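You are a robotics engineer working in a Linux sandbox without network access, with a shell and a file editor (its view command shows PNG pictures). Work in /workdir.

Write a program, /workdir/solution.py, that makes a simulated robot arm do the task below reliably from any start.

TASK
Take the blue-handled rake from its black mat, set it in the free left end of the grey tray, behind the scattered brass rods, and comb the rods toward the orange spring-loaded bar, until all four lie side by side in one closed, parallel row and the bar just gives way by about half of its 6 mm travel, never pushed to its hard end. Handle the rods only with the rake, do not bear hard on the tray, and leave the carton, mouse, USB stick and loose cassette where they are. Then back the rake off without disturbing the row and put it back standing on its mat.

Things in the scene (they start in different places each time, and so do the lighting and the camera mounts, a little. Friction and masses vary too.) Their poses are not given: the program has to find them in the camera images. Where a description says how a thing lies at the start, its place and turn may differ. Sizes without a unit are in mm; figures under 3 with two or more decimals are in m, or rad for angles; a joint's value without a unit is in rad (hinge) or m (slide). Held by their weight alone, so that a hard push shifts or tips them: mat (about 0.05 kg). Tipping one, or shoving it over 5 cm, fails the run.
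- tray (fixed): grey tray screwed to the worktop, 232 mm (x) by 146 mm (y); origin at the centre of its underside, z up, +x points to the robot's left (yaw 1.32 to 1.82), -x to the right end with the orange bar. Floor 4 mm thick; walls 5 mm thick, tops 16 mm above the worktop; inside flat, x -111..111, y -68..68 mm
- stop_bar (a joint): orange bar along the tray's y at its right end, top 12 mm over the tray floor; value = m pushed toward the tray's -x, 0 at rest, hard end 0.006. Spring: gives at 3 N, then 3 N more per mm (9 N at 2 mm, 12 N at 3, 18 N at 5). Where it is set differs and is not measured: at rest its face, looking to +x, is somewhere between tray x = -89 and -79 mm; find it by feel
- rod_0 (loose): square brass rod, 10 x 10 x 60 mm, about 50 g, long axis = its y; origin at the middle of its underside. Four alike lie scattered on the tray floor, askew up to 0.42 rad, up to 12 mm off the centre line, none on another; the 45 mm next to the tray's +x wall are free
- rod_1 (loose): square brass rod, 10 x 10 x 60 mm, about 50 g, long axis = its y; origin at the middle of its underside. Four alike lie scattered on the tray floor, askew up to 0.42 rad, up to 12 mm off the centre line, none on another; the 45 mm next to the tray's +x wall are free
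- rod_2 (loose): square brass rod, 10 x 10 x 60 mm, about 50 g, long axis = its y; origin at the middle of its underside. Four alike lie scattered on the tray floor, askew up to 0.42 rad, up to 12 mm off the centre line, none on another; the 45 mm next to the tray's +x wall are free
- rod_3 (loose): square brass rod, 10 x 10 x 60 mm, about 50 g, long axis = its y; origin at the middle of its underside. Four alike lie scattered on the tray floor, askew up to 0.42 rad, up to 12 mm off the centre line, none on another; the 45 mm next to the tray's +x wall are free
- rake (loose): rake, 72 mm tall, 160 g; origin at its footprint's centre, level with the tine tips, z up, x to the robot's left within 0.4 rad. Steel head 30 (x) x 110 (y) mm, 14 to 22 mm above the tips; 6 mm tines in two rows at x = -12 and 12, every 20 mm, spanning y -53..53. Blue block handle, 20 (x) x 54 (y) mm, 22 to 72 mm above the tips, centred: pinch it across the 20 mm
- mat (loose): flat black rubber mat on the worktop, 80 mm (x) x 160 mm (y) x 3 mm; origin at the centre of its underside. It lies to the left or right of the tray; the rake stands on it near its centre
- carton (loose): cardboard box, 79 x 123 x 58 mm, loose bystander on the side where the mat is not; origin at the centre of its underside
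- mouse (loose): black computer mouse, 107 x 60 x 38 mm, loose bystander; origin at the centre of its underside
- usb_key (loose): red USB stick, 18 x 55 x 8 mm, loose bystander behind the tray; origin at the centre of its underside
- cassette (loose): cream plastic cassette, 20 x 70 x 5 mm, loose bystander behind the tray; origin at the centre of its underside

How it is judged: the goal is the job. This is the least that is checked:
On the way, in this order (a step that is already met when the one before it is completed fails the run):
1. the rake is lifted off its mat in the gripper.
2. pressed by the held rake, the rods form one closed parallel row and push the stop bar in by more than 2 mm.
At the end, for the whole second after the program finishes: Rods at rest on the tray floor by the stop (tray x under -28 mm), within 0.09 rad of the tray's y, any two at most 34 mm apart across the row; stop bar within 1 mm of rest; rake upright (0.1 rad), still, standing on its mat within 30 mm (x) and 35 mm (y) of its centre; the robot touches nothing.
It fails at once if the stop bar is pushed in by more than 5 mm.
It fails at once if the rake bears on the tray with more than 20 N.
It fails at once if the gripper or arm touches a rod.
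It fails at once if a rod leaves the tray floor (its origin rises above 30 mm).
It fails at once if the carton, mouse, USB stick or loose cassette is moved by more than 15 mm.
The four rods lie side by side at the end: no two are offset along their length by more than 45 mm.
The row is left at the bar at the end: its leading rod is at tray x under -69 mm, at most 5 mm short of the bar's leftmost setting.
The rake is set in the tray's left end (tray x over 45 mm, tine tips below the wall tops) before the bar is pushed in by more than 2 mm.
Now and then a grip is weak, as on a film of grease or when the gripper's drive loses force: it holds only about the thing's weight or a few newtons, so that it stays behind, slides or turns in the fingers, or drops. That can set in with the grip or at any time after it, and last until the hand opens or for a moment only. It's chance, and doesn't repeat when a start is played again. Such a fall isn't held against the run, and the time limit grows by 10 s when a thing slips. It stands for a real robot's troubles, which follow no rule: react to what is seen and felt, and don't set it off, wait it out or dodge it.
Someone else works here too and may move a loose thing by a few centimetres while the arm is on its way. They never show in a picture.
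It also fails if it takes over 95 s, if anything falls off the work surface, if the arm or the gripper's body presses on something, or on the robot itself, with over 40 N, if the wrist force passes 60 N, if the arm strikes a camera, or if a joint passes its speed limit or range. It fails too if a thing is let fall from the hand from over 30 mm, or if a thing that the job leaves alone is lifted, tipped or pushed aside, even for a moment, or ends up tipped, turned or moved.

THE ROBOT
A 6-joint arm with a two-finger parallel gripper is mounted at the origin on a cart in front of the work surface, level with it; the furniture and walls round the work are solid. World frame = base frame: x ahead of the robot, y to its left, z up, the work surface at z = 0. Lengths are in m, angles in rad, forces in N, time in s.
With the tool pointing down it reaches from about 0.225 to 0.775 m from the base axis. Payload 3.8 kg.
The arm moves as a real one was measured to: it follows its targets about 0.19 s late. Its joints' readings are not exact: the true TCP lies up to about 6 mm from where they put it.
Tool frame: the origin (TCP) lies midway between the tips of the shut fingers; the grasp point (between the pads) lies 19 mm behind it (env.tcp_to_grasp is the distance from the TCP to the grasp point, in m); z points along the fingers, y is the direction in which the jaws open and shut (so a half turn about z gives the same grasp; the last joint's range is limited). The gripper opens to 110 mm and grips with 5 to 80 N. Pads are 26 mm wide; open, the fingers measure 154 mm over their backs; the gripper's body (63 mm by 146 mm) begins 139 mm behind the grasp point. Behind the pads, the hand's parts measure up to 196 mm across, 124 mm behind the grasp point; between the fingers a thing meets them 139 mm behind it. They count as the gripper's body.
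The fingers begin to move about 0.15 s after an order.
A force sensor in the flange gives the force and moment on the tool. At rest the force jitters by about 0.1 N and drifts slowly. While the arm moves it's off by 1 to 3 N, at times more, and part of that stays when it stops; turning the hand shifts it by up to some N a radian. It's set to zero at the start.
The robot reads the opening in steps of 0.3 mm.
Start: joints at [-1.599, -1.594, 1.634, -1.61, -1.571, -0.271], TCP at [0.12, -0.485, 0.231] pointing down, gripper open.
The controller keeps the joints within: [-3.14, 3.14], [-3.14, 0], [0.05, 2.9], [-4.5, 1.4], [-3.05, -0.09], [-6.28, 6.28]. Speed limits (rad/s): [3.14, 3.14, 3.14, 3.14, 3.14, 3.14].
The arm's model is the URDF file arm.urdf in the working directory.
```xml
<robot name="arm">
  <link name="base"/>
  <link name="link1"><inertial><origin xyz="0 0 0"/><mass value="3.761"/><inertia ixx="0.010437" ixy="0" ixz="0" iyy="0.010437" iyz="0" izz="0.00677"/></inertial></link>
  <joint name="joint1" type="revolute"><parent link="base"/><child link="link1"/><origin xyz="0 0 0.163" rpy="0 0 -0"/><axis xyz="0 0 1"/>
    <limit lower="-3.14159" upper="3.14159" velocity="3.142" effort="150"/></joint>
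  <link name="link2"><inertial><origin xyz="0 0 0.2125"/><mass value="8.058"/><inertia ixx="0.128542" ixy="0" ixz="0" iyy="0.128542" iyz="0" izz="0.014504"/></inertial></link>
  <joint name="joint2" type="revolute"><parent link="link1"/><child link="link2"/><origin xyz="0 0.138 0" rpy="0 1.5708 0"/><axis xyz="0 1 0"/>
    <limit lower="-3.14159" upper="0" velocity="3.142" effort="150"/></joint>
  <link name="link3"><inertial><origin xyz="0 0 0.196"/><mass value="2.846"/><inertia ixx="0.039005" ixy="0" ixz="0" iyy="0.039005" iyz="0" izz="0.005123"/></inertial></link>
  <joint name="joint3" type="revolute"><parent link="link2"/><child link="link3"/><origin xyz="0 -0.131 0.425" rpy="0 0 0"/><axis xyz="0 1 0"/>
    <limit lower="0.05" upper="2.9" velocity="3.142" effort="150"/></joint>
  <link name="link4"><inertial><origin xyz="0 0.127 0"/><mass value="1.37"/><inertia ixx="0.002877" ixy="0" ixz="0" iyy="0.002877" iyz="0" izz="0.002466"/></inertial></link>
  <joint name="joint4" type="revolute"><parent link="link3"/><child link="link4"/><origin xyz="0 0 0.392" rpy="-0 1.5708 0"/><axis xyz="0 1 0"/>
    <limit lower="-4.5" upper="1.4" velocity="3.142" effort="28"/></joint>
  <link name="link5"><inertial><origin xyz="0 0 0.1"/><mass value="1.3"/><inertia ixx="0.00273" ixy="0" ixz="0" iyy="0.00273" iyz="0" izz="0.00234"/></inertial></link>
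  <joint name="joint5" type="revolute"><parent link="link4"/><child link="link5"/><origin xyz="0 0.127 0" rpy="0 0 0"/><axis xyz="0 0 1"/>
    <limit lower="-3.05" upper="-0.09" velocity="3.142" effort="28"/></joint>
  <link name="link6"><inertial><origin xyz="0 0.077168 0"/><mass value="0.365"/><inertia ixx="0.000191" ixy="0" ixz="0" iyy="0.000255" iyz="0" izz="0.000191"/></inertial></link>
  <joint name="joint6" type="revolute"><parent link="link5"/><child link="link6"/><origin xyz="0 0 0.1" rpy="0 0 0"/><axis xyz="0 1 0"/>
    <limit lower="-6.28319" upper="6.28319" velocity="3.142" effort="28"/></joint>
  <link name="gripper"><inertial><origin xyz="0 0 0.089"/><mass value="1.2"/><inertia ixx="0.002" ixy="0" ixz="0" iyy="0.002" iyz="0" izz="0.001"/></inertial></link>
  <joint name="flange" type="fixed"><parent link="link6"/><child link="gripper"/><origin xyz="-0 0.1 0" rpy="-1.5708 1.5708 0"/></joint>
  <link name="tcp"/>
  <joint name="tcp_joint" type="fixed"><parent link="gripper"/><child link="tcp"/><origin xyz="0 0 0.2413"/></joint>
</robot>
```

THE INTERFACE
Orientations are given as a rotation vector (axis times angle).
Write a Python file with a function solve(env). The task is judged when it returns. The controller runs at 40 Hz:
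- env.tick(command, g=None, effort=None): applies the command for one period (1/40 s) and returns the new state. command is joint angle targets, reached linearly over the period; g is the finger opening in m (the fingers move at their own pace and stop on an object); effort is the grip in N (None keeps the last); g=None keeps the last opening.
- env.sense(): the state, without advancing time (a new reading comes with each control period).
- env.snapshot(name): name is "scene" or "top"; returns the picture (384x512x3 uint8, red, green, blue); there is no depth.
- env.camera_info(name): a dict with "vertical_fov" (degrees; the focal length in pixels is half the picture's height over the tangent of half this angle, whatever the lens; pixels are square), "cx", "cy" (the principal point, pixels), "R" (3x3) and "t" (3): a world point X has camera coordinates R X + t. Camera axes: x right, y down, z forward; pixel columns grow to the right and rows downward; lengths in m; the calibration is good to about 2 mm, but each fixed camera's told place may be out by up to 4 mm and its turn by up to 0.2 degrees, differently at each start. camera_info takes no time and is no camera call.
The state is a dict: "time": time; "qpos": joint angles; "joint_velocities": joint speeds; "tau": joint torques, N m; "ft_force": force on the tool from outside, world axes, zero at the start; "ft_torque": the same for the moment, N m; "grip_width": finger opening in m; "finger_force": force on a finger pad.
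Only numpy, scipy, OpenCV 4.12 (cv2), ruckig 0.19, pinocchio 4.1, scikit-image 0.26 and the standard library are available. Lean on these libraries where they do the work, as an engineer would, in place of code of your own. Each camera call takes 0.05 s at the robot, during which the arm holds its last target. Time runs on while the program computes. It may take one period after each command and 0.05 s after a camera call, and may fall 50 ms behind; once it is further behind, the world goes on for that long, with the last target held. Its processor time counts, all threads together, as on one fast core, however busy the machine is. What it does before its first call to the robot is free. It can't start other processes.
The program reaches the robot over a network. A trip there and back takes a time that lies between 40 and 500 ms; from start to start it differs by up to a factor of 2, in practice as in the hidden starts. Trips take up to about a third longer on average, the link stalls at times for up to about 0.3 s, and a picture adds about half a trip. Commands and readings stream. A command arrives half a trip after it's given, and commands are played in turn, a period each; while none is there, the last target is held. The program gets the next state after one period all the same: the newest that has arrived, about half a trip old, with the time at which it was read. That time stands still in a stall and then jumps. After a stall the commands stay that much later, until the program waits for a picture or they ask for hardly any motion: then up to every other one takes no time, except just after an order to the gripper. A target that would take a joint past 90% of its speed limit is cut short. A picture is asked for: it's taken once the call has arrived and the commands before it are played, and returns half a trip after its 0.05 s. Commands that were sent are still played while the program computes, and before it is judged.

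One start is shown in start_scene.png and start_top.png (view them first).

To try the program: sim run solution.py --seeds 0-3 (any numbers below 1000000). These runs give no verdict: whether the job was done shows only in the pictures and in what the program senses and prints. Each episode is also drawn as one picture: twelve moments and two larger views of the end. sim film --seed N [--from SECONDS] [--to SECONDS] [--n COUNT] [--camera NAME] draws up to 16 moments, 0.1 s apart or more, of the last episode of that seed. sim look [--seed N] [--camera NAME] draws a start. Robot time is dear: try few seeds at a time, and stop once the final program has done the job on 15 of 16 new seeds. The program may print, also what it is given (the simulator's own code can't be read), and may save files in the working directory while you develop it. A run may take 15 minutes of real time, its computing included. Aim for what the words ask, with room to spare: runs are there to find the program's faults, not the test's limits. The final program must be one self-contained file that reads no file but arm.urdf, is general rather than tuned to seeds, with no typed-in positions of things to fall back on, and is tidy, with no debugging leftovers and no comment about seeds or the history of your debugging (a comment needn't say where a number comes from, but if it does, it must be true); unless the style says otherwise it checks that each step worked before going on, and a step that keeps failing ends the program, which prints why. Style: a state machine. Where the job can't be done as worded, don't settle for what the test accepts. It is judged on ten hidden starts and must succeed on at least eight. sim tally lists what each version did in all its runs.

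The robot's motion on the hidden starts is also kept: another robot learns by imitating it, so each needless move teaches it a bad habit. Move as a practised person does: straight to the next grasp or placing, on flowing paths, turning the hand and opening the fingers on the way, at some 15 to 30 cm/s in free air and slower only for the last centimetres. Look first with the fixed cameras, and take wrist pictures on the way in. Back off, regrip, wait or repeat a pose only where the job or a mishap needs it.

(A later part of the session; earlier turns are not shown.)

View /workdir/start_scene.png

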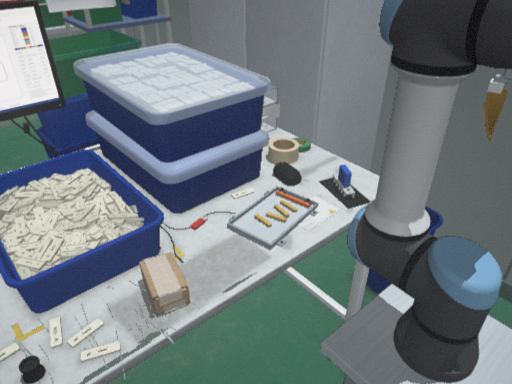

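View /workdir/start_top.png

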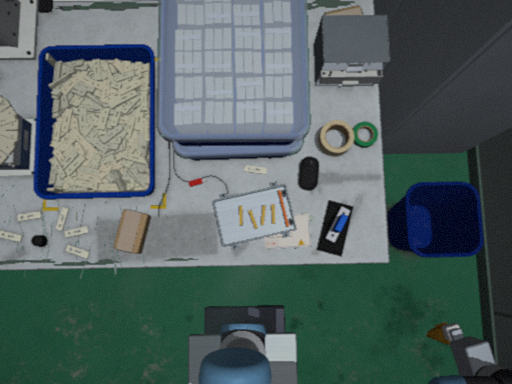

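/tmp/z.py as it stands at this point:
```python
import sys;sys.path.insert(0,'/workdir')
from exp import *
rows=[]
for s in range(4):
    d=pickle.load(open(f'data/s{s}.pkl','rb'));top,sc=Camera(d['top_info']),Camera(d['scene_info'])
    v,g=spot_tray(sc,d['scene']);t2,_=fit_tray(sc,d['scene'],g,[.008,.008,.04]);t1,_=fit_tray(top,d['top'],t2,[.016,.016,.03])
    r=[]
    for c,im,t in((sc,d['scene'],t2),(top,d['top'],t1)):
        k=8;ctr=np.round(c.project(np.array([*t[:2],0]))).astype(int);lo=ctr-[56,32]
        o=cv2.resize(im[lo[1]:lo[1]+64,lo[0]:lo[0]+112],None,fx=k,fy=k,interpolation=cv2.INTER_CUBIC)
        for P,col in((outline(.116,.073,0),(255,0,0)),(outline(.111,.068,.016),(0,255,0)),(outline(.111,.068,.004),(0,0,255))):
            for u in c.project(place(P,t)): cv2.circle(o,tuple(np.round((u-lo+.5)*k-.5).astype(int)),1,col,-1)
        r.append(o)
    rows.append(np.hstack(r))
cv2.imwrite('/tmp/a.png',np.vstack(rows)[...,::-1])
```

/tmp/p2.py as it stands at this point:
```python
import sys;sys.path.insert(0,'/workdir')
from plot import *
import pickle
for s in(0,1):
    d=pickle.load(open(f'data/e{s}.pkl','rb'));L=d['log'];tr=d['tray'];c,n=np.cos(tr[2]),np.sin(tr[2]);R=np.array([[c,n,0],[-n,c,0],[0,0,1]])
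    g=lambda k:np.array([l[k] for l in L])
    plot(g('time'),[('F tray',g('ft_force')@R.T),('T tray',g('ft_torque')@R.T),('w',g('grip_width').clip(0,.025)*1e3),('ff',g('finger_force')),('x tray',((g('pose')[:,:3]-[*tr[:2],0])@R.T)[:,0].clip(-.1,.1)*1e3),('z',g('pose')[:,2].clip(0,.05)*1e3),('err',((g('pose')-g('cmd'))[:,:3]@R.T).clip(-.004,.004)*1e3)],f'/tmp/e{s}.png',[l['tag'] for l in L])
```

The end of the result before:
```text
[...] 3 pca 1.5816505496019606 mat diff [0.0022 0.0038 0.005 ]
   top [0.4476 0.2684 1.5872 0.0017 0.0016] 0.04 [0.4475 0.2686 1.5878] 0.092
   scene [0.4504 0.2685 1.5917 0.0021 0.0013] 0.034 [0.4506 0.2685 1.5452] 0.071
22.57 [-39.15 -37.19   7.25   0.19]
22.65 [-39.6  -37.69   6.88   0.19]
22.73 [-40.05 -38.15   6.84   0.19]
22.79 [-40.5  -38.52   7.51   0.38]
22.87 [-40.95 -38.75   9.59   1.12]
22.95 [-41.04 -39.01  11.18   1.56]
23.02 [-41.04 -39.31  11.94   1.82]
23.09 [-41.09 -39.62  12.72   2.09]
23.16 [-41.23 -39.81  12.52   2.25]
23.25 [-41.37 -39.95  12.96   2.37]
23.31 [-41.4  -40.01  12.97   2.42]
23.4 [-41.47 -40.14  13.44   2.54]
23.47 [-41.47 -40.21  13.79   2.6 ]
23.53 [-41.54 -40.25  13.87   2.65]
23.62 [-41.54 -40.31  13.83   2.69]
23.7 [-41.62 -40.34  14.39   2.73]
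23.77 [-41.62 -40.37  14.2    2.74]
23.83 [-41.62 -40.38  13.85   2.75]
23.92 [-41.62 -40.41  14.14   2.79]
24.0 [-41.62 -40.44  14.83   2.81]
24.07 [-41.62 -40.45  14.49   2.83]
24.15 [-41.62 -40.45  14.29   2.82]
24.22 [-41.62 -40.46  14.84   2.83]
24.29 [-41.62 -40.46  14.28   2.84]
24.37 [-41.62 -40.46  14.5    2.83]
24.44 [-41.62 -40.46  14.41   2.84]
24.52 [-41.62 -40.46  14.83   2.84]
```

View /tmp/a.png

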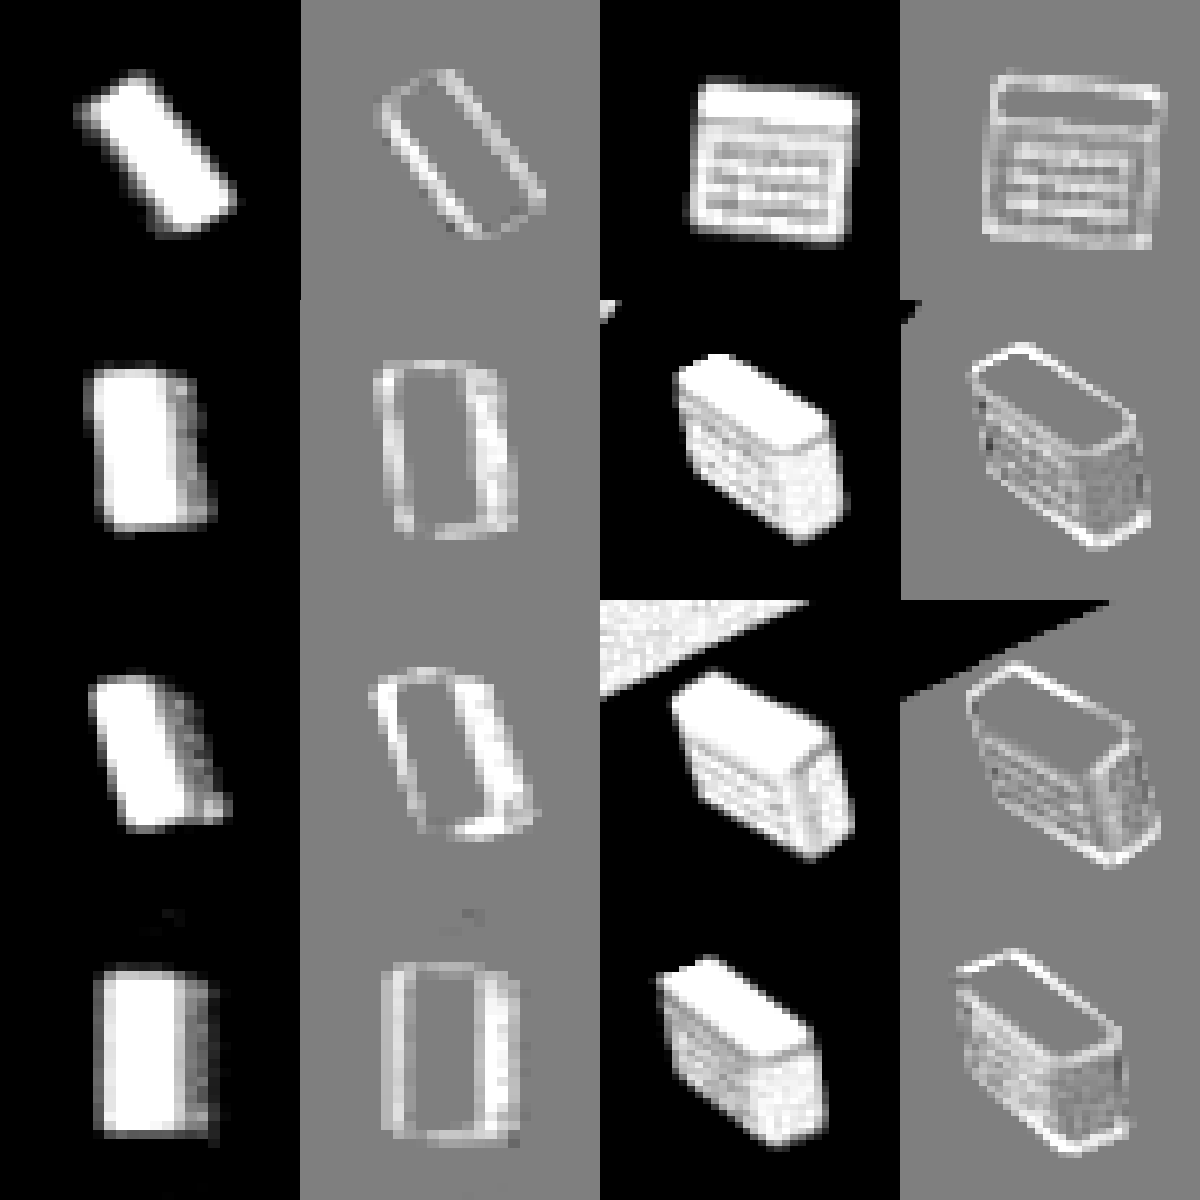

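```bash
cd /workdir; cat > solution.py <<'E'
"""Comb four brass rods into a row against a spring-loaded bar, and put the rake back.

The cameras find the tray, the mat and the rake; the wrist sensor finds the bar. The job is a state
machine (class Job): each state checks its own outcome and names the state that follows.

A planar pose is (x, y, yaw). A hand pose is (x, y, z, yaw) of the TCP, pointing down, with the jaws
closing along the yaw direction. Lengths are in m, angles in rad, forces in N.
"""
from collections import Counter, deque

import cv2
import numpy as np
import pinocchio as pin
from ruckig import ControlInterface, InputParameter, OutputParameter, Result, Ruckig
from scipy.ndimage import map_coordinates
from scipy.optimize import least_squares

cv2.setNumThreads(1)
DT = 1 / 40

# Sizes of the things.
TRAY_INNER = np.array([0.111, 0.068])
TRAY_OUTER = np.array([0.116, 0.073])
FLOOR_Z, RIM_Z = 0.004, 0.016
MAT_HALF, MAT_Z = np.array([0.040, 0.080]), 0.003
BAR_WIDTH, BAR_FACE_RANGE, BAR_RATE = 0.008, (-0.089, -0.079), 3000.0
ROW_WIDTH = 0.040
RAKE_HALF_WIDTH, RAKE_HEIGHT = 0.015, 0.072

# Grip. The light grip carries the rake but lets it slide before it can bear hard on anything.
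GRIP_HEIGHT = 0.036             # TCP above the tine tips
OPENING, CAGE_OPENING = 0.056, 0.032
FIRM, LIGHT = 60.0, 5.0

# Heights of the tine tips, and of the TCP when looking for the rake.
CARRY_Z, HOVER_Z, COMB_Z = 0.074, 0.036, FLOOR_Z + 0.003
LOOK_Z = 0.128

# Speeds.
FREE_SPEED, NEAR_SPEED, COMB_SPEED, FEEL_SPEED, CREEP_SPEED = 0.28, 0.15, 0.08, 0.008, 0.0012

# Pressing.
PRESS_FORCE = 12.0              # the bar at half its travel
ARM_STIFFNESS = 7000.0          # N/m between the commanded and the measured TCP
MOMENT_ARM = 0.36               # measured ratio of wrist moment to force at the tines

MAX_VISITS = 5


class StepFailed(Exception):
    """A step cannot be completed; the message says why."""


# ---------------------------------------------------------------------------------------- geometry

def box(hx, hy, z0, z1):
    return np.array([[x, y, z] for x in (-hx, hx) for y in (-hy, hy) for z in (z0, z1)])


# The handle as the cameras see it, with rounded edges; from above only its lit top shows as blue.
HANDLE = np.vstack([box(0.009, 0.023, 0.023, 0.068), box(0.006, 0.026, 0.023, 0.068),
                    box(0.006, 0.023, 0.023, 0.071)])
HANDLE_TOP = box(0.0095, 0.0265, 0.068, 0.071)


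def place(points, pose, z=0.0):
    """World coordinates of points given in the frame of a planar pose (or of an array of poses)."""
    x, y, yaw = np.moveaxis(np.asarray(pose, float)[..., None], -2, 0)
    px, py, pz = np.atleast_2d(points).T
    c, s = np.cos(yaw), np.sin(yaw)
    return np.stack([x + c * px - s * py, y + s * px + c * py, pz + z + 0 * x], -1)


def local(xy, pose):
    """A world position in the frame of a planar pose."""
    c, s = np.cos(pose[2]), np.sin(pose[2])
    return np.array([[c, s], [-s, c]]) @ (np.asarray(xy)[:2] - pose[:2])


def outline(half, z, n=20):
    """Points along a rectangle's sides, and their outward normals."""
    along = np.linspace(-0.9, 0.9, n)
    normals = np.repeat([[1.0, 0, 0], [-1, 0, 0], [0, 1, 0], [0, -1, 0]], n, axis=0)
    tangents = normals[:, [1, 0, 2]] * np.tile(along, 4)[:, None]
    return (normals + tangents) * [*half, 0] + [0, 0, z], normals


def hull_distance(corners, pixels):
    """Distance of pixels from the convex hull of corners, negative inside."""
    hull = corners[cv2.convexHull(corners.astype(np.float32), returnPoints=False)[:, 0]]
    edges = np.roll(hull, -1, 0) - hull
    normals = edges[:, ::-1] * [1, -1] / np.linalg.norm(edges, axis=1)[:, None]
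    return (pixels @ normals.T - (hull * normals).sum(1)).max(-1)


def best_pose(score, pose, span, n=9):
    """Coarse-to-fine grid search for the planar pose with the highest score."""
    pose, span = np.array(pose, float), np.array(span, float)
    for size in (n, 5, 5, 5, 5):
        grid = np.stack(np.meshgrid(*[np.linspace(-1, 1, size)] * 3), -1).reshape(-1, 3)
        poses = pose + grid * span
        values = score(poses)
        pose, span = poses[values.argmax()], span * 2 / (size - 1)
    return pose, values.max()


def at_height(pose, z):
    return np.array([pose[0], pose[1], z, pose[-1]])


def bend(start, corner, end):
    """A smooth turn from start to end that cuts the corner."""
    u = np.linspace(0, 1, 40)[:, None]
    return (1 - u) ** 2 * start + 2 * u * (1 - u) * corner + u ** 2 * end


def arch(start, end):
    """Carrying path. It rises straight until the fingers would be clear of a rake left behind."""
    top, clear = CARRY_Z + GRIP_HEIGHT, RAKE_HEIGHT + 2 * FLOOR_Z
    up, down = at_height(start, top), at_height(end, top)
    run = (down - up) * min(0.5, 0.07 / max(np.linalg.norm((down - up)[:2]), 1e-6))
    rise = bend(at_height(start, max(start[2], clear)), up, up + run)
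    return np.vstack([start, rise, bend(down - run, down, end)])


# ------------------------------------------------------------------------------------------ vision

class Camera:
    def __init__(self, env, name):
        info = env.camera_info(name)
        self.env, self.name = env, name
        self.R = np.array(info["R"])
        self.eye = -self.R.T @ np.array(info["t"])
        self.focal = 192 / np.tan(np.radians(info["vertical_fov"]) / 2)
        self.centre = np.array([info["cx"], info["cy"]])
        self.handle = HANDLE_TOP if name == "top" else HANDLE
        self.other_blue = np.zeros((384, 512), bool)
        self.mat_shade = None

    def picture(self):
        return np.ascontiguousarray(self.env.snapshot(self.name))

    def project(self, points):
        p = (points - self.eye) @ self.R.T
        return self.focal * p[..., :2] / p[..., 2:] + self.centre

    def on_plane(self, pixels, z):
        uv = (np.asarray(pixels, float) - self.centre) / self.focal
        rays = np.concatenate([uv, np.ones_like(uv[..., :1])], -1) @ self.R
        return self.eye + rays * (z - self.eye[2]) / rays[..., 2:]

    def sample(self, image, points):
        uv = self.project(points)
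        return map_coordinates(image, [uv[..., 1], uv[..., 0]], order=1, mode="nearest")

    def mask(self, points, margin):
        """The pixels covered by the convex hull of points, widened by margin pixels."""
        hull = cv2.convexHull(np.round(self.project(points)).astype(np.int32))
        mask = cv2.fillConvexPoly(np.zeros((384, 512), np.uint8), hull, 1)
        return cv2.dilate(mask, np.ones((2 * margin + 1,) * 2, np.uint8)) > 0


def brightness(image):
    return cv2.GaussianBlur(cv2.cvtColor(image, cv2.COLOR_RGB2GRAY).astype(np.float32), (0, 0), 0.7)


def blueness(image):
    r, g, b = cv2.split(image.astype(np.float32))
    return cv2.GaussianBlur(b - np.maximum(r, g), (0, 0), 0.5)


def warmth(image):
    return cv2.GaussianBlur(image[..., 0].astype(np.float32) - image[..., 2], (0, 0), 0.5)


def spot_tray(camera, image):
    """Rough tray pose, from matching its rim against the thin dark lines in a plan view."""
    cell, half = 0.004, 35
    lines = cv2.morphologyEx(brightness(image), cv2.MORPH_BLACKHAT, np.ones((7, 7), np.uint8))
    grid = np.stack(np.meshgrid(np.arange(0.15, 0.85, cell), np.arange(-0.55, 0.55, cell),
                                [RIM_Z / 2], indexing="ij"), -1)[:, :, 0]
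    plan = camera.sample(cv2.GaussianBlur(np.sqrt(lines), (0, 0), 1.0), grid)
    rim, _ = outline((TRAY_INNER + TRAY_OUTER) / 2, 0.0, 60)
    matches = []
    for yaw in np.arange(1.28, 1.87, 0.04):
        template = np.zeros((2 * half + 1,) * 2, np.float32)
        template[tuple(np.round(place(rim, [0, 0, yaw])[:, :2] / cell).astype(int).T + half)] = 1
        match = cv2.matchTemplate(plan, cv2.GaussianBlur(template, (0, 0), 1.0), cv2.TM_CCOEFF_NORMED)
        i, j = np.unravel_index(match.argmax(), match.shape)
        matches.append((match[i, j], *grid[i + half, j + half, :2], yaw))
    quality, *pose = max(matches)
    return np.array(pose) if quality > 0.3 else None


def fit_tray(camera, image, guess, span):
    """Tray pose from the outlines of its walls, which are darker than both floor and worktop."""
    outer, normals = outline(TRAY_OUTER, 0.0)
    inner, _ = outline(TRAY_INNER, FLOOR_Z)
    facing = (normals * [*local(camera.eye, guess), 0]).sum(1) > (normals * outer).sum(1)
    outer[~facing, 2] = inner[facing, 2] = RIM_Z
    edges, step = np.vstack([outer, inner]), 0.002 * np.vstack([normals, -normals])
    grey = brightness(image)

    def score(poses):
        beside, wall = (camera.sample(grey, place(edges + s, poses)) for s in (step, -step))
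        return np.tanh((beside - wall) / 60).mean(-1)

    return best_pose(score, guess, span)[0]


def fit_mat(camera, image, guess, span):
    """Mat pose from its outline, or None if too little of that shows."""
    edges, normals = outline(MAT_HALF, MAT_Z / 2, 10)
    grey = brightness(image)
    if camera.mat_shade is None:
        camera.mat_shade = np.percentile(camera.sample(grey, place(0.8 * edges, guess)), 30)
    lit = cv2.GaussianBlur(np.clip((grey - camera.mat_shade - 10) / 90, 0, 1), (0, 0), 0.7)

    def score(poses):
        outside, inside = (camera.sample(lit, place(edges + s * normals, poses)) for s in (0.004, -0.004))
        return np.maximum(outside - inside, 0).mean(-1)

    pose, quality = best_pose(score, guess, span, 13)
    return pose if quality > 0.3 else None


def spot_handle(camera, image):
    """Rough pose of the standing rake, from the one blue patch that has the size of its handle's top."""
    count, labels, stats, _ = cv2.connectedComponentsWithStats((blueness(image) > 45).astype(np.uint8))
    found = []
    for label in range(1, count):
        if 60 < stats[label, cv2.CC_STAT_AREA] < 400:
            xy = camera.on_plane(np.argwhere(labels == label)[:, ::-1], RAKE_HEIGHT)[:, :2]
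            spread, axes = np.linalg.eigh(np.cov(xy.T))
            width, length = np.sqrt(12 * spread)
            if 0.012 < width < 0.036 and 0.042 < length < 0.068:
                error = abs(width - 0.020) + abs(length - 0.054)
                found.append((error, *xy.mean(0), np.arctan2(axes[1, 0], axes[0, 0]) % np.pi))
    return np.array(min(found)[1:]) if found else None


class HandleView:
    """The blue in a picture around an expected rake pose, for fitting the handle's silhouette."""

    def __init__(self, camera, image, pose, z, reach, hidden=False):
        self.camera = camera
        blue = blueness(image)
        if camera.name == "top":
            seen = (blue / np.clip(cv2.dilate(blue, np.ones((5, 5))), 55, None) - 0.2) / 0.7
        else:
            seen = (blue - 8) / (np.clip(cv2.dilate(blue, np.ones((3, 3))), 30, 70) - 8)
        window = camera.mask(place(np.vstack([HANDLE + c for c in box(reach, reach, 0, 0)]), pose, z), 3)
        usable = window & ~camera.other_blue & ~np.asarray(hidden)
        self.evidence = np.where(usable, np.clip(seen, 0, 1) - 0.5, 0).astype(np.float32)
        self.window = window

    def corners(self, pose, z):
        return self.camera.project(place(self.camera.handle, pose, z))

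    def shifted(self, pose, z):
        """The pose, moved in the plane so that the silhouette covers the most blue."""
        corners = self.corners(pose, z)
        middle = np.round(corners.mean(0))
        half = int(np.abs(corners - middle).max()) + 1
        offsets = np.mgrid[-half:half + 1, -half:half + 1][::-1].transpose(1, 2, 0)
        template = (hull_distance(corners, middle + offsets) < 0).astype(np.float32)
        x, y, w, h = cv2.boundingRect(self.window.astype(np.uint8))
        cover = cv2.filter2D(self.evidence[y:y + h, x:x + w], -1, template, borderType=cv2.BORDER_CONSTANT)
        peak = np.array(cv2.minMaxLoc(cover)[3]) + [x, y]
        there, here = self.camera.on_plane([peak, middle], z + self.camera.handle[:, 2].mean())
        return pose + [*(there - here)[:2], 0]

    def fit(self, pose, z, turn=True):
        """Best planar pose at height z, and the share of the silhouette that disagrees."""
        pose = self.shifted(np.array(pose, float), z)
        near = self.camera.mask(place(self.camera.handle, pose, z), 4) & (self.evidence != 0)
        pixels, seen = np.argwhere(near)[:, ::-1], self.evidence[near] + 0.5
        if seen.sum() < 40:
            return pose, np.inf
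        scale = np.array([0.002, 0.002, 0.1])[:2 + turn]

        def moved(step):
            return pose + np.r_[step * scale, [0.0] * (3 - len(scale))]

        def residual(step):
            return np.clip(0.5 - hull_distance(self.corners(moved(step), z), pixels) / 2, 0, 1) - seen

        result = least_squares(residual, np.zeros(len(scale)), xtol=1e-2, ftol=1e-3, max_nfev=12)
        return moved(result.x), 2 * result.cost / seen.sum()


def fit_standing_rake(camera, image, guess, z, reach):
    view = HandleView(camera, image, guess, z, reach)
    pose, misfit = view.fit(guess, z)
    if misfit > 0.1:
        tries = [view.fit(pose + [0, 0, turn], z) for turn in (-0.4, 0.4)]
        pose, misfit = min([(pose, misfit), *tries], key=lambda fit: fit[1])
    return pose if misfit < 0.25 else None


def fit_held_rake(camera, image, hand):
    """Where the rake in the hand is, if it hangs at its gripping height; None if it does not show."""
    pose, z = hand[[0, 1, 3]], hand[2] - GRIP_HEIGHT
    side = np.sign(local(camera.eye, pose)[0])
    near_finger = np.vstack([box(0.006, 0.018, GRIP_HEIGHT - 0.006, 0.1) + [side * 0.014, 0, 0],
                             box(0.025, 0.018, 0.1, 0.12) + [side * 0.035, 0, 0]])
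    hidden = camera.mask(place(near_finger, pose, z), 1) & (warmth(image) > -10)
    seen, misfit = HandleView(camera, image, pose, z, 0.03, hidden).fit(pose, z, turn=False)
    return seen if misfit < 0.4 else None


def warm_extent(camera, image, tray, hidden=None):
    """Tray x of the back of the orange bar and of the leftmost brass, from a camera on the left."""
    xs, ys = np.arange(-0.108, 0.108, 0.001), np.arange(-0.060, 0.061, 0.002)
    cells = np.stack(np.meshgrid(xs, ys, [0.0], indexing="ij"), -1).reshape(-1, 3)
    warm = warmth(image)
    warm -= np.percentile(camera.sample(warm, place(cells[::7], tray, FLOOR_Z)), 30)
    if hidden is not None:
        warm[hidden] = 0

    def columns(z, level, length):
        plan = camera.sample(warm, place(cells, tray, z)).reshape(len(xs), len(ys))
        return xs[(plan > level).sum(1) * 0.002 >= length]

    bar, brass = columns(RIM_Z, 50, 0.05), columns(FLOOR_Z, 28, 0.006)
    return (bar.min(), brass.max()) if len(bar) and len(brass) else None


# --------------------------------------------------------------------------------------------- arm

class Arm:
    """Streams hand poses to the robot and keeps its newest readings."""

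    def __init__(self, env):
        self.env = env
        self.model = pin.buildModelFromUrdf("arm.urdf")
        self.data = self.model.createData()
        self.tcp = self.model.getFrameId("tcp")
        self.state = env.sense()
        self.joints = np.array(self.state["qpos"])
        self.target = self.pose
        self.speed = 0.0
        self.history = deque([self.state], maxlen=40)

    @property
    def pose(self):
        pin.framesForwardKinematics(self.model, self.data, np.array(self.state["qpos"]))
        frame = self.data.oMf[self.tcp]
        return np.array([*frame.translation, np.arctan2(frame.rotation[1, 1], frame.rotation[0, 1])])

    def solve_joints(self, pose):
        c, s = np.cos(pose[3]), np.sin(pose[3])
        rotation = np.array([[-s, c, 0], [c, s, 0], [0, 0, -1]])
        joints = self.joints
        for _ in range(50):
            pin.framesForwardKinematics(self.model, self.data, joints)
            frame = self.data.oMf[self.tcp]
            error = np.r_[pose[:3] - frame.translation, pin.log3(rotation @ frame.rotation.T)]
            if np.abs(error).max() < 1e-6:
                return joints
            jacobian = pin.computeFrameJacobian(self.model, self.data, joints, self.tcp, pin.LOCAL_WORLD_ALIGNED)
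            step = np.linalg.solve(jacobian, error)
            joints = joints + step / max(1.0, np.abs(step).max() / 0.3)
        raise StepFailed(f"the hand cannot reach {np.round(pose, 3)}")

    def hides(self, pose, camera, xy):
        """Whether, with the hand at pose, the upper arm is near the camera's line of sight to xy."""
        pin.forwardKinematics(self.model, self.data, self.solve_joints(pose))
        shoulder = self.data.oMi[2]
        across = np.cross(shoulder.rotation[:, 2], np.array([*xy[:2], RAKE_HEIGHT / 2]) - camera.eye)
        return abs((shoulder.translation - camera.eye) @ across) < 0.078 * np.linalg.norm(across)

    def tick(self, pose=None, opening=None, effort=None):
        if pose is not None:
            self.joints, self.target = self.solve_joints(pose), np.array(pose)
        self.state = self.env.tick(self.joints, opening, effort)
        self.history.append(self.state)

    def follow(self, path, speed, end_speed=0.0, accel=0.7, abort=None, opening=None, effort=None):
        """Run along a path from the present target. Brakes and returns False once abort() holds."""
        path = np.vstack([self.target, path])
        lengths = np.linalg.norm(np.diff(path, axis=0) * [1, 1, 1, 0.1], axis=1)
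        distance = np.r_[0, np.cumsum(lengths)]
        timing, goal, now = Ruckig(1, DT), InputParameter(1), OutputParameter(1)
        goal.current_position, goal.current_velocity = [0.0], [self.speed]
        goal.target_position, goal.target_velocity = [distance[-1]], [end_speed]
        goal.max_velocity, goal.max_acceleration, goal.max_jerk = [speed], [accel], [8.0]
        aborted, result = False, Result.Working
        while result == Result.Working:
            if not aborted and abort is not None and abort():
                aborted = True
                goal.control_interface = ControlInterface.Velocity
                goal.target_velocity, goal.max_acceleration, goal.max_jerk = [0.0], [1.5], [20.0]
            result = timing.update(goal, now)
            now.pass_to_input(goal)
            self.tick([np.interp(now.new_position[0], distance, axis) for axis in path.T], opening, effort)
            opening = effort = None
        self.speed = 0.0 if aborted else end_speed
        return not aborted

    def hold(self, seconds):
        for _ in range(round(seconds / DT)):
            self.tick()

    def wait_for(self, condition, timeout):
        """Hold still until condition() holds; returns whether it did."""
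        for _ in range(round(timeout / DT)):
            if condition():
                return True
            self.tick()
        return condition()

    def settle(self, tolerance=0.001):
        return self.wait_for(lambda: np.linalg.norm((self.pose - self.target)[:3]) < tolerance, 1.2)

    def recent(self, key, count):
        return np.array([state[key] for state in list(self.history)[-count:]])

    def push_force(self, yaw, count):
        """Force on the tines along yaw in the last readings: the mean of what force and moment say."""
        c, s = np.cos(yaw), np.sin(yaw)
        moment = self.recent("ft_torque", count) @ [s, -c, 0]
        return (self.recent("ft_force", count) @ [c, s, 0] + moment / MOMENT_ARM) / 2

    def close(self):
        """Close gently on the handle, then squeeze. Returns whether the handle is firmly held."""
        for opening in np.arange(self.state["grip_width"], 0.012, -0.12 * DT):
            self.tick(opening=opening, effort=FIRM)
        self.tick(opening=0.0, effort=FIRM)
        self.wait_for(lambda: self.empty() or self.recent("finger_force", 3).min() > 0.8 * FIRM, 1.0)
        return not self.empty() and not self.weak() and self.state["grip_width"] < 0.023

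    def open(self, opening):
        self.tick(opening=opening, effort=FIRM / 3 if self.empty() else None)
        return self.wait_for(lambda: self.state["grip_width"] > opening - 0.006, 1.5)

    def empty(self):
        return self.state["grip_width"] < 0.012

    def weak(self):
        """Whether a firm grip has lost much of its force."""
        return self.recent("finger_force", 3).max() < 0.7 * FIRM


# --------------------------------------------------------------------------------------------- job

class Job:
    """The state machine. Each state is a method that returns the next state, or None at the end."""

    def __init__(self, env):
        self.arm = Arm(env)
        self.scene, self.top = Camera(env, "scene"), Camera(env, "top")
        self.tray = self.mat = self.rake = None
        self.bar_face = self.brass_edge = None      # tray x
        self.hand_error = np.zeros(2)               # where the held rake is seen, less where the joints put it
        self.slipped = False                        # the rake may have shifted in the fingers
        self.row_done = False

    def run(self):
        visits, state = Counter(), self.survey
        while state is not None:
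            visits[state.__name__] += 1
            if visits[state.__name__] > MAX_VISITS:
                raise StepFailed(f"step '{state.__name__}' was tried {MAX_VISITS} times without success")
            state = state()

    def mishap(self, what, state):
        print(f"{self.arm.state['time']:.1f} s: {what}")
        return state

    # Poses and looks shared by the states.

    def hand_for(self, pose, tips_z):
        """The hand pose that has the rake at a planar pose, with its tine tips at a height."""
        return np.array([*(pose[:2] - self.hand_error), tips_z + GRIP_HEIGHT, pose[2]])

    def in_tray(self, x, tips_z):
        return self.hand_for(np.r_[place([x, 0, 0], self.tray)[0, :2], self.tray[2]], tips_z)

    def tray_x(self, hand):
        return local(hand[:2] + self.hand_error, self.tray)[0]

    def entry_x(self):
        """The middle of the gap between the rods and the tray's left wall."""
        return np.clip((self.brass_edge + TRAY_INNER[0]) / 2, 0.072, 0.093)

    def ground_z(self, pose):
        if (np.abs(local(pose, self.tray)) < TRAY_OUTER).all():
            return FLOOR_Z
        return MAT_Z if (np.abs(local(pose, self.mat)) < MAT_HALF).all() else 0.0

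    def viewpoint(self, pose):
        """A hand pose just short of a standing rake, and the camera that sees the rake from there."""
        above = at_height(pose, LOOK_Z)
        if self.arm.hides(above, self.scene, pose):
            return above + [-0.07, -0.035, 0.01, 0], self.top
        return above, self.scene

    def see_rake(self, camera, image):
        guess = spot_handle(camera, image) if camera is self.top else self.rake
        if guess is None:
            return None
        reach = 0.01 if camera is self.top else 0.06
        return fit_standing_rake(camera, image, guess, self.ground_z(guess), reach)

    def see_mat(self, camera, image):
        mat = fit_mat(camera, image, self.mat, [0.048, 0.048, 0.3])
        if mat is not None:
            self.mat = mat

    def see_brass(self, image):
        """Tray x of the leftmost brass that the hand does not hide from the scene camera."""
        hand = self.arm.target
        fingers = np.vstack([box(0.04, 0.025, -0.01, 0.0), box(0.09, 0.025, 0.07, 0.13)])
        hidden = self.scene.mask(place(fingers, hand[[0, 1, 3]], hand[2]), 2)
        extent = warm_extent(self.scene, image, self.tray, hidden)
        return None if extent is None else extent[1]

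    def row_is_closed(self, image):
        edge = self.see_brass(image)
        if edge is None:
            raise StepFailed("the rods cannot be seen in the tray")
        self.brass_edge = edge
        return edge - self.bar_face < ROW_WIDTH + 0.006

    # The states.

    def survey(self):
        """Find everything with both cameras, and shift their told places until they agree."""
        scene, top = self.scene.picture(), self.top.picture()
        tray, rake = spot_tray(self.scene, scene), spot_handle(self.top, top)
        if tray is None or rake is None:
            return self.mishap("the tray or the rake was not found", self.survey)
        mat = fit_mat(self.top, top, rake, [0.024, 0.024, 0.48])
        if mat is None:
            return self.mishap("the mat was not found", self.survey)
        tray = fit_tray(self.scene, scene, tray, [0.008, 0.008, 0.04])
        tray_top = fit_tray(self.top, top, tray, [0.016, 0.016, 0.02])
        mat_scene = fit_mat(self.scene, scene, mat, [0.018, 0.018, 0.03])
        shift = np.r_[(tray - tray_top if mat_scene is None else mat_scene - mat)[:2] / 2, 0]
        self.scene.eye -= shift
        self.top.eye += shift
        self.tray = np.r_[(tray - shift)[:2], (tray[2] + tray_top[2]) / 2]
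        self.mat = mat + shift
        self.rake = self.see_rake(self.top, top)
        extent = warm_extent(self.scene, scene, self.tray)
        if self.rake is None or extent is None:
            return self.mishap("the rake or the rods could not be measured", self.survey)
        self.bar_face, self.brass_edge = np.clip(extent[0] + BAR_WIDTH, *BAR_FACE_RANGE), extent[1]
        self.scene.other_blue = (blueness(scene) > 15) & ~self.scene.mask(place(HANDLE, self.rake, MAT_Z), 3)
        return self.approach

    def approach(self):
        """Go to the rake, and look again from close by in case it has been moved."""
        view, camera = self.viewpoint(self.rake)
        corner = at_height(view, (self.arm.target[2] + view[2]) / 2 + 0.02)
        self.arm.follow(bend(self.arm.target, corner, view), FREE_SPEED, opening=OPENING)
        image = camera.picture()
        rake = self.see_rake(camera, image)
        if rake is None:
            return self.mishap("the rake is not where it was", self.search)
        self.rake = rake
        if camera is self.scene:
            self.brass_edge = max(self.brass_edge, self.see_brass(image) or -np.inf)
        return self.grasp

    def search(self):
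        """Draw the open hand back out of the top camera's way and find the rake wherever it is."""
        arm = self.arm
        up = at_height(arm.target, max(arm.target[2], LOOK_Z))
        back = np.array([max(self.rake[0] - 0.14, 0.3), up[1], LOOK_Z + 0.02, up[3]])
        clear = at_height(arm.target, max(arm.target[2], 0.095))
        arm.follow(bend(clear, up, back), FREE_SPEED, opening=OPENING, effort=FIRM)
        arm.hold(0.1)
        image = self.top.picture()
        rake = self.see_rake(self.top, image)
        if rake is None:
            raise StepFailed("the rake is not standing anywhere in view")
        self.rake = rake
        return self.grasp

    def grasp(self):
        arm = self.arm
        grip = self.hand_for(self.rake, self.ground_z(self.rake))
        path = [*bend(arm.target, at_height(grip, arm.target[2]), at_height(grip, 0.095)), grip]
        far = np.linalg.norm((grip - arm.target)[:2]) > 0.05
        arm.follow(path, FREE_SPEED if far else NEAR_SPEED, accel=0.5)
        self.slipped = False
        if arm.close():
            return self.lift
        if arm.empty():
            return self.mishap("the fingers closed on nothing", self.search)
        return self.mishap("the grip is not firm", self.regrasp)

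    def regrasp(self):
        """Let go of the standing rake and close on it again."""
        self.arm.open(CAGE_OPENING)
        return self.lift if self.arm.close() else self.regrasp

    def lift(self):
        return self.carry_to_mat if self.row_done else self.carry_to_tray

    def carry(self, goal, lead_in=()):
        """Carry the rake to a hand pose. Returns False if it is lost on the way."""
        arm = self.arm
        start = lead_in[-1] if len(lead_in) else arm.target

        def lost():
            self.slipped |= arm.weak()
            return arm.empty()

        if arm.follow([*lead_in, *arch(start, goal)], FREE_SPEED, abort=lost):
            arm.hold(0.15)
        self.rake = arm.pose[[0, 1, 3]]
        return not lost()

    def carry_to_tray(self):
        """Bring the rake over the tray's free end, and see where it really hangs."""
        arm = self.arm
        if not self.carry(self.in_tray(self.entry_x(), HOVER_Z)):
            return self.mishap("the rake slipped out of the fingers", self.search)
        seen = fit_held_rake(self.scene, self.scene.picture(), arm.target)
        if seen is None:
            self.slipped = True
            return self.set_in
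        # A rake that has slid down appears nearer the camera, which shows as a shift along the handle.
        hand = arm.target[[0, 1, 3]]
        offset, sight = local(seen, hand), local(self.scene.eye, hand)
        self.slipped |= abs(offset[1]) > 0.009
        if self.slipped:
            offset -= sight * offset[1] / sight[1]
        self.hand_error = place([*np.clip(offset, -0.012, 0.012), 0], [0, 0, hand[2]])[0, :2]
        return self.set_in

    def lower(self, goal):
        """Lower the rake in a light grip. Returns the upward force that it meets."""
        arm = self.arm
        arm.tick()
        free = np.median(arm.recent("ft_force", 4)[:, 2])
        above = at_height(goal, arm.target[2])
        path = [*bend(arm.target, above, (above + goal) / 2), goal]
        arm.follow(path, COMB_SPEED, accel=0.3, abort=arm.empty, effort=LIGHT)
        arm.settle()
        return np.median(arm.recent("ft_force", 3)[:, 2]) - free

    def set_in(self):
        """Lower the tines to just above the tray floor, behind the rods."""
        arm = self.arm
        blocked = self.lower(self.in_tray(self.entry_x(), COMB_Z)) > 4.5
        if arm.empty():
            return self.mishap("the rake slipped out of the fingers", self.search)
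        if self.slipped:
            return self.mishap("the rake may have shifted in the fingers", self.reseat)
        arm.tick(effort=FIRM)
        if blocked:
            self.slipped = True
            arm.wait_for(lambda: not arm.weak(), 0.6)
            return self.mishap("the tines came down on something", self.carry_to_tray)
        return self.comb

    def reseat(self):
        """Stand the rake on the tray floor between the fingers and grip it afresh."""
        arm = self.arm
        arm.open(CAGE_OPENING)
        arm.follow(at_height(arm.target, FLOOR_Z + GRIP_HEIGHT), COMB_SPEED)
        self.slipped = False
        if arm.close():
            return self.comb
        return self.mishap("the grip is not firm", self.search if arm.empty() else self.reseat)

    def comb(self):
        """Sweep the rods up to just short of where the row can close against the bar."""
        arm, yaw = self.arm, self.tray[2]
        x = self.tray_x(arm.target)
        near = min(self.bar_face + ROW_WIDTH + RAKE_HALF_WIDTH + 0.004, x - 0.002)
        free = np.median(arm.push_force(yaw, 4))
        path = [self.in_tray(max(x - 0.004, near), COMB_Z), self.in_tray(near, COMB_Z)]

        def resisted():
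            return arm.push_force(yaw, 3).min() - free > 5.0

        swept = arm.follow(path, COMB_SPEED, FEEL_SPEED, accel=0.25, abort=resisted)
        arm.speed = 0.0
        if not swept:
            arm.follow(self.in_tray(self.tray_x(arm.pose) + 0.005, COMB_Z), COMB_SPEED, accel=1.5)
            arm.settle()
            arm.hold(0.5)
            return self.mishap("the rods resisted early", self.press)
        return self.press

    def press(self):
        """Feel for the bar and push it in to half its travel.

        The target never leads the measured position by more than the spring can take, so late
        readings slow the push down but cannot make it overshoot.
        """
        arm, yaw = self.arm, self.tray[2]
        free = np.median(arm.push_force(yaw, 24))
        limit = BAR_FACE_RANGE[0] + ROW_WIDTH + RAKE_HALF_WIDTH - 0.014
        x, force, newest = self.tray_x(arm.target), 0.0, None
        while force < PRESS_FORCE - 0.7:
            if arm.weak():
                self.ease_off()
                arm.follow(self.in_tray(self.tray_x(arm.target) + 0.005, COMB_Z), COMB_SPEED)
                return self.mishap("the grip went weak", self.reseat)
            if x < limit:
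                self.slipped = True
                return self.mishap("the bar was not felt where it should be", self.withdraw)
            allowed = self.tray_x(arm.pose) - (PRESS_FORCE - force) / BAR_RATE - force / ARM_STIFFNESS
            if arm.state["time"] != newest:
                allowed = min(allowed, x - CREEP_SPEED * DT)
            x, newest = np.clip(allowed, x - FEEL_SPEED * DT, x), arm.state["time"]
            arm.tick(self.in_tray(x, COMB_Z))
            force = arm.push_force(yaw, 3).mean() - free
        self.row_done = True
        if self.arm.hides(self.hand_for(self.mat, HOVER_Z), self.scene, self.mat):
            self.see_mat(self.top, self.top.picture())
        else:
            arm.hold(0.15)
        return self.withdraw

    def ease_off(self, end_speed=0.0):
        """Let the bar back slowly, so that it does not fling the rods."""
        self.arm.follow(self.in_tray(self.tray_x(self.arm.target) + 0.008, COMB_Z), 0.02, end_speed, accel=0.2)

    def withdraw(self):
        self.ease_off(0.02)
        x = self.tray_x(self.arm.target) + 0.010
        turn = bend(self.arm.target, self.in_tray(x, COMB_Z), self.in_tray(x, COMB_Z + 0.012))
        self.arm.follow(turn, COMB_SPEED, COMB_SPEED, accel=0.4)
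        return self.lift

    def carry_to_mat(self):
        """Bring the rake over its mat, and from there check both the row and the mat."""
        if not self.carry(self.hand_for(self.mat, HOVER_Z)):
            return self.mishap("the rake slipped out of the fingers", self.search)
        image = self.scene.picture()
        self.row_done = self.row_is_closed(image)
        if not self.arm.hides(self.arm.target, self.scene, self.mat):
            self.see_mat(self.scene, image)
        if not self.row_done and not self.slipped:
            return self.mishap("the row is not closed", self.carry_to_tray)
        return self.put_down

    def put_down(self):
        """Stand the rake on its mat, let go, and check the result from above."""
        arm = self.arm
        self.lower(self.hand_for(self.mat, MAT_Z))
        if arm.empty():
            return self.mishap("the rake slipped out of the fingers", self.search)
        if not arm.open(OPENING - 0.01):
            raise StepFailed("the fingers do not open")
        self.rake = self.mat.copy()
        view, camera = self.viewpoint(self.rake)
        arm.follow(bend(at_height(arm.target, 0.09), at_height(arm.target, view[2]), view), FREE_SPEED)
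        arm.hold(0.1)
        rake = self.see_rake(camera, camera.picture())
        if rake is None:
            return self.mishap("the rake is not standing on its mat", self.search)
        self.rake = rake
        if not self.row_done:
            return self.mishap("the row is not closed", self.grasp)
        if (np.abs(local(rake, self.mat)) > 0.02).any():
            return self.mishap("the rake stands off the middle of its mat", self.grasp)
        print("Done: the row is closed at the bar and the rake is back on its mat.")
        return None


def solve(env):
    try:
        Job(env).run()
    except StepFailed as reason:
        print(f"Stopped: {reason}.")
E
cat > t_off.py <<'E'
import pickle,time,glob,sys,numpy as np
from solution import *
np.set_printoptions(precision=4,suppress=True,linewidth=170)
class Env:
    def __init__(s,info,ims): s.info,s.ims=info,ims
    def camera_info(s,n): return s.info[n]
    def snapshot(s,n): return s.ims[n]
    def sense(s): return dict(qpos=[-1.599, -1.594, 1.634, -1.61, -1.571, -0.271],time=0)
if __name__=='__main__':
  for s in range(4):
    d=pickle.load(open(f'data/s{s}.pkl','rb'));J=Job(Env({n:d[n+'_info'] for n in('top','scene')},d));t=time.process_time();n=J.survey()
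    print(s,n.__name__,round(time.process_time()-t,3),J.tray,J.mat,J.rake,J.bar_face,J.brass_edge,'scene rake',J.see_rake(J.scene,d['scene'])-J.rake,'traytop',fit_tray(J.top,d['top'],J.tray,[.016,.016,.02])-J.tray)
  for s in range(2):
    d=pickle.load(open(f'data/e{s}.pkl','rb'));J=Job(Env(d['info'],d['pics'][0]));J.survey()
    for p in d['pics'][1:]:
        J.arm.target=p['cmd']+[0,0,.003*(p['w']<.03),0];t=time.process_time()
        if p['w']>.03: r=J.see_rake(J.scene,p['scene']);r=None if r is None else r-J.rake
        else: r=fit_held_rake(J.scene,p['scene'],J.arm.target);r=None if r is None else local(r,J.arm.target[[0,1,3]])
        t1=time.process_time();m=fit_mat(J.scene,p['scene'],J.mat,[.048,.048,.3]);t2=time.process_time();m2=fit_mat(J.top,p['top'],J.mat,[.048,.048,.3])
        b=J.see_brass(p['scene'])
        print(s,p['tag'],r,round(t1-t,3),'mat',None if m is None else m-J.mat,round(t2-t1,3),None if m2 is None else m2-J.mat,'brass',b and round(b-J.bar_face,4))
E
python3 t_off.py
```

```text
0 approach 0.546 [0.4825 0.1034 1.3259] [ 0.4509 -0.211   1.8695] [ 0.4533 -0.2065  2.168 ] -0.08099999999999999 0.07200000000000016 scene rake [ 0.0014 -0.0018  0.0149] traytop [-0.0005 -0.0013  0.0012]
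1 approach 0.333 [0.4678 0.0787 1.7969] [0.4456 0.2993 1.5892] [0.44   0.3001 1.691 ] -0.088 0.055000000000000146 scene rake [0.0004 0.0004 0.0126] traytop [ 0.001  -0.0028 -0.0009]
2 approach 0.309 [0.5108 0.0072 1.368 ] [0.4537 0.3837 1.557 ] [0.4612 0.3862 1.8388] -0.08199999999999999 0.06100000000000015 scene rake [ 0.0014 -0.0001  0.0428] traytop [ 0.0015 -0.0065 -0.0066]
3 approach 0.256 [ 0.4598 -0.0175  1.6091] [0.4564 0.2647 1.5536] [0.4483 0.2674 1.5873] -0.089 0.04700000000000014 scene rake [ 0.001  -0.0009  0.0082] traytop [0.0008 0.001  0.0044]
0 hover [ 0.0005 -0.0013 -0.0564] 0.023 mat [-0.001  -0.0005  0.0031] 0.043 [-0.001   0.     -0.0188] brass 0.153
0 down None 0.025 mat [-0.001  -0.0005  0.0031] 0.042 [ 0.    -0.004  0.05 ] brass 0.153
0 closed [0.0031 0.001 ] 0.02 mat [-0.001  -0.001   0.0063] 0.041 [ 0.     -0.0035  0.0469] brass 0.153
0 lifted [0.0084 0.0009] 0.022 mat [-0.0015  0.     -0.0031] 0.042 [-0.0015  0.0015 -0.0375] brass 0.153
0 over tray [-0.0017 -0.0015] 0.024 mat [-0.0005  0.0005 -0.0063] 0.042 [0. 0. 0.] brass 0.095
0 in [-0.0029 -0.006 ] 0.022 mat [-0.0005  0.0005 -0.0063] 0.041 [0. 0. 0.] brass 0.096
0 combed [-0.0028 -0.0062] 0.023 mat [-0.0005  0.0005 -0.0063] 0.043 [0. 0. 0.] brass 0.041
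0 pressed [-0.0029 -0.0062] 0.022 mat [-0.0005  0.0005 -0.0063] 0.042 [0. 0. 0.] brass None
0 backed [-0.0049 -0.006 ] 0.023 mat [-0.0005  0.0005 -0.0062] 0.11 [0. 0. 0.] brass None
0 over mat [-0.0137 -0.0003] 0.022 mat [-0.001 -0.001  0.   ] 0.042 [ 0.     -0.0045  0.0531] brass 0.045
0 end [-0.0005  0.0007 -0.0374] 0.022 mat [-0.001  -0.0005  0.0031] 0.041 [-0.001  -0.001   0.0094] brass 0.045
1 hover [ 0.0002  0.0007 -0.0094] 0.024 mat [ 0.      0.     -0.0031] 0.038 [-0.0015 -0.0005  0.0156] brass 0.143
1 down [ 0.0001  0.0008 -0.012 ] 0.033 mat [ 0.      0.     -0.0031] 0.049 [-0.0015 -0.001   0.0156] brass 0.143
1 closed [ 0.0027 -0.    ] 0.019 mat [-0.0005  0.0005  0.0031] 0.034 [-0.0015 -0.0005  0.0094] brass 0.143
1 lifted [0.0045 0.0014] 0.018 mat [-0.0005  0.0005  0.0063] 0.034 [-0.0015 -0.001   0.0188] brass 0.143
1 over tray [ 0.0027 -0.0022] 0.021 mat [-0.0005  0.      0.0125] 0.035 [ 0.     -0.001   0.0031] brass 0.103
1 in [ 0.0036 -0.0016] 0.018 mat [-0.0005  0.      0.0125] 0.035 [ 0.     -0.001   0.0031] brass 0.138
1 combed [ 0.0049 -0.0021] 0.017 mat [-0.0005  0.0005  0.0062] 0.034 [0.     0.     0.0031] brass None
1 pressed [ 0.0062 -0.002 ] 0.016 mat [-0.0005  0.0005  0.0062] 0.034 [0. 0. 0.] brass None
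1 backed [ 0.0043 -0.0022] 0.018 mat [-0.0005  0.0005  0.0062] 0.033 [0. 0. 0.] brass None
1 over mat [ 0.0018 -0.0015] 0.018 mat [0. 0. 0.] 0.034 [-0.001  -0.0005  0.0156] brass 0.039
1 end [-0.0008  0.0074  0.0274] 0.021 mat [0.     0.0005 0.0031] 0.034 [-0.0015  0.001  -0.0062] brass 0.039
```

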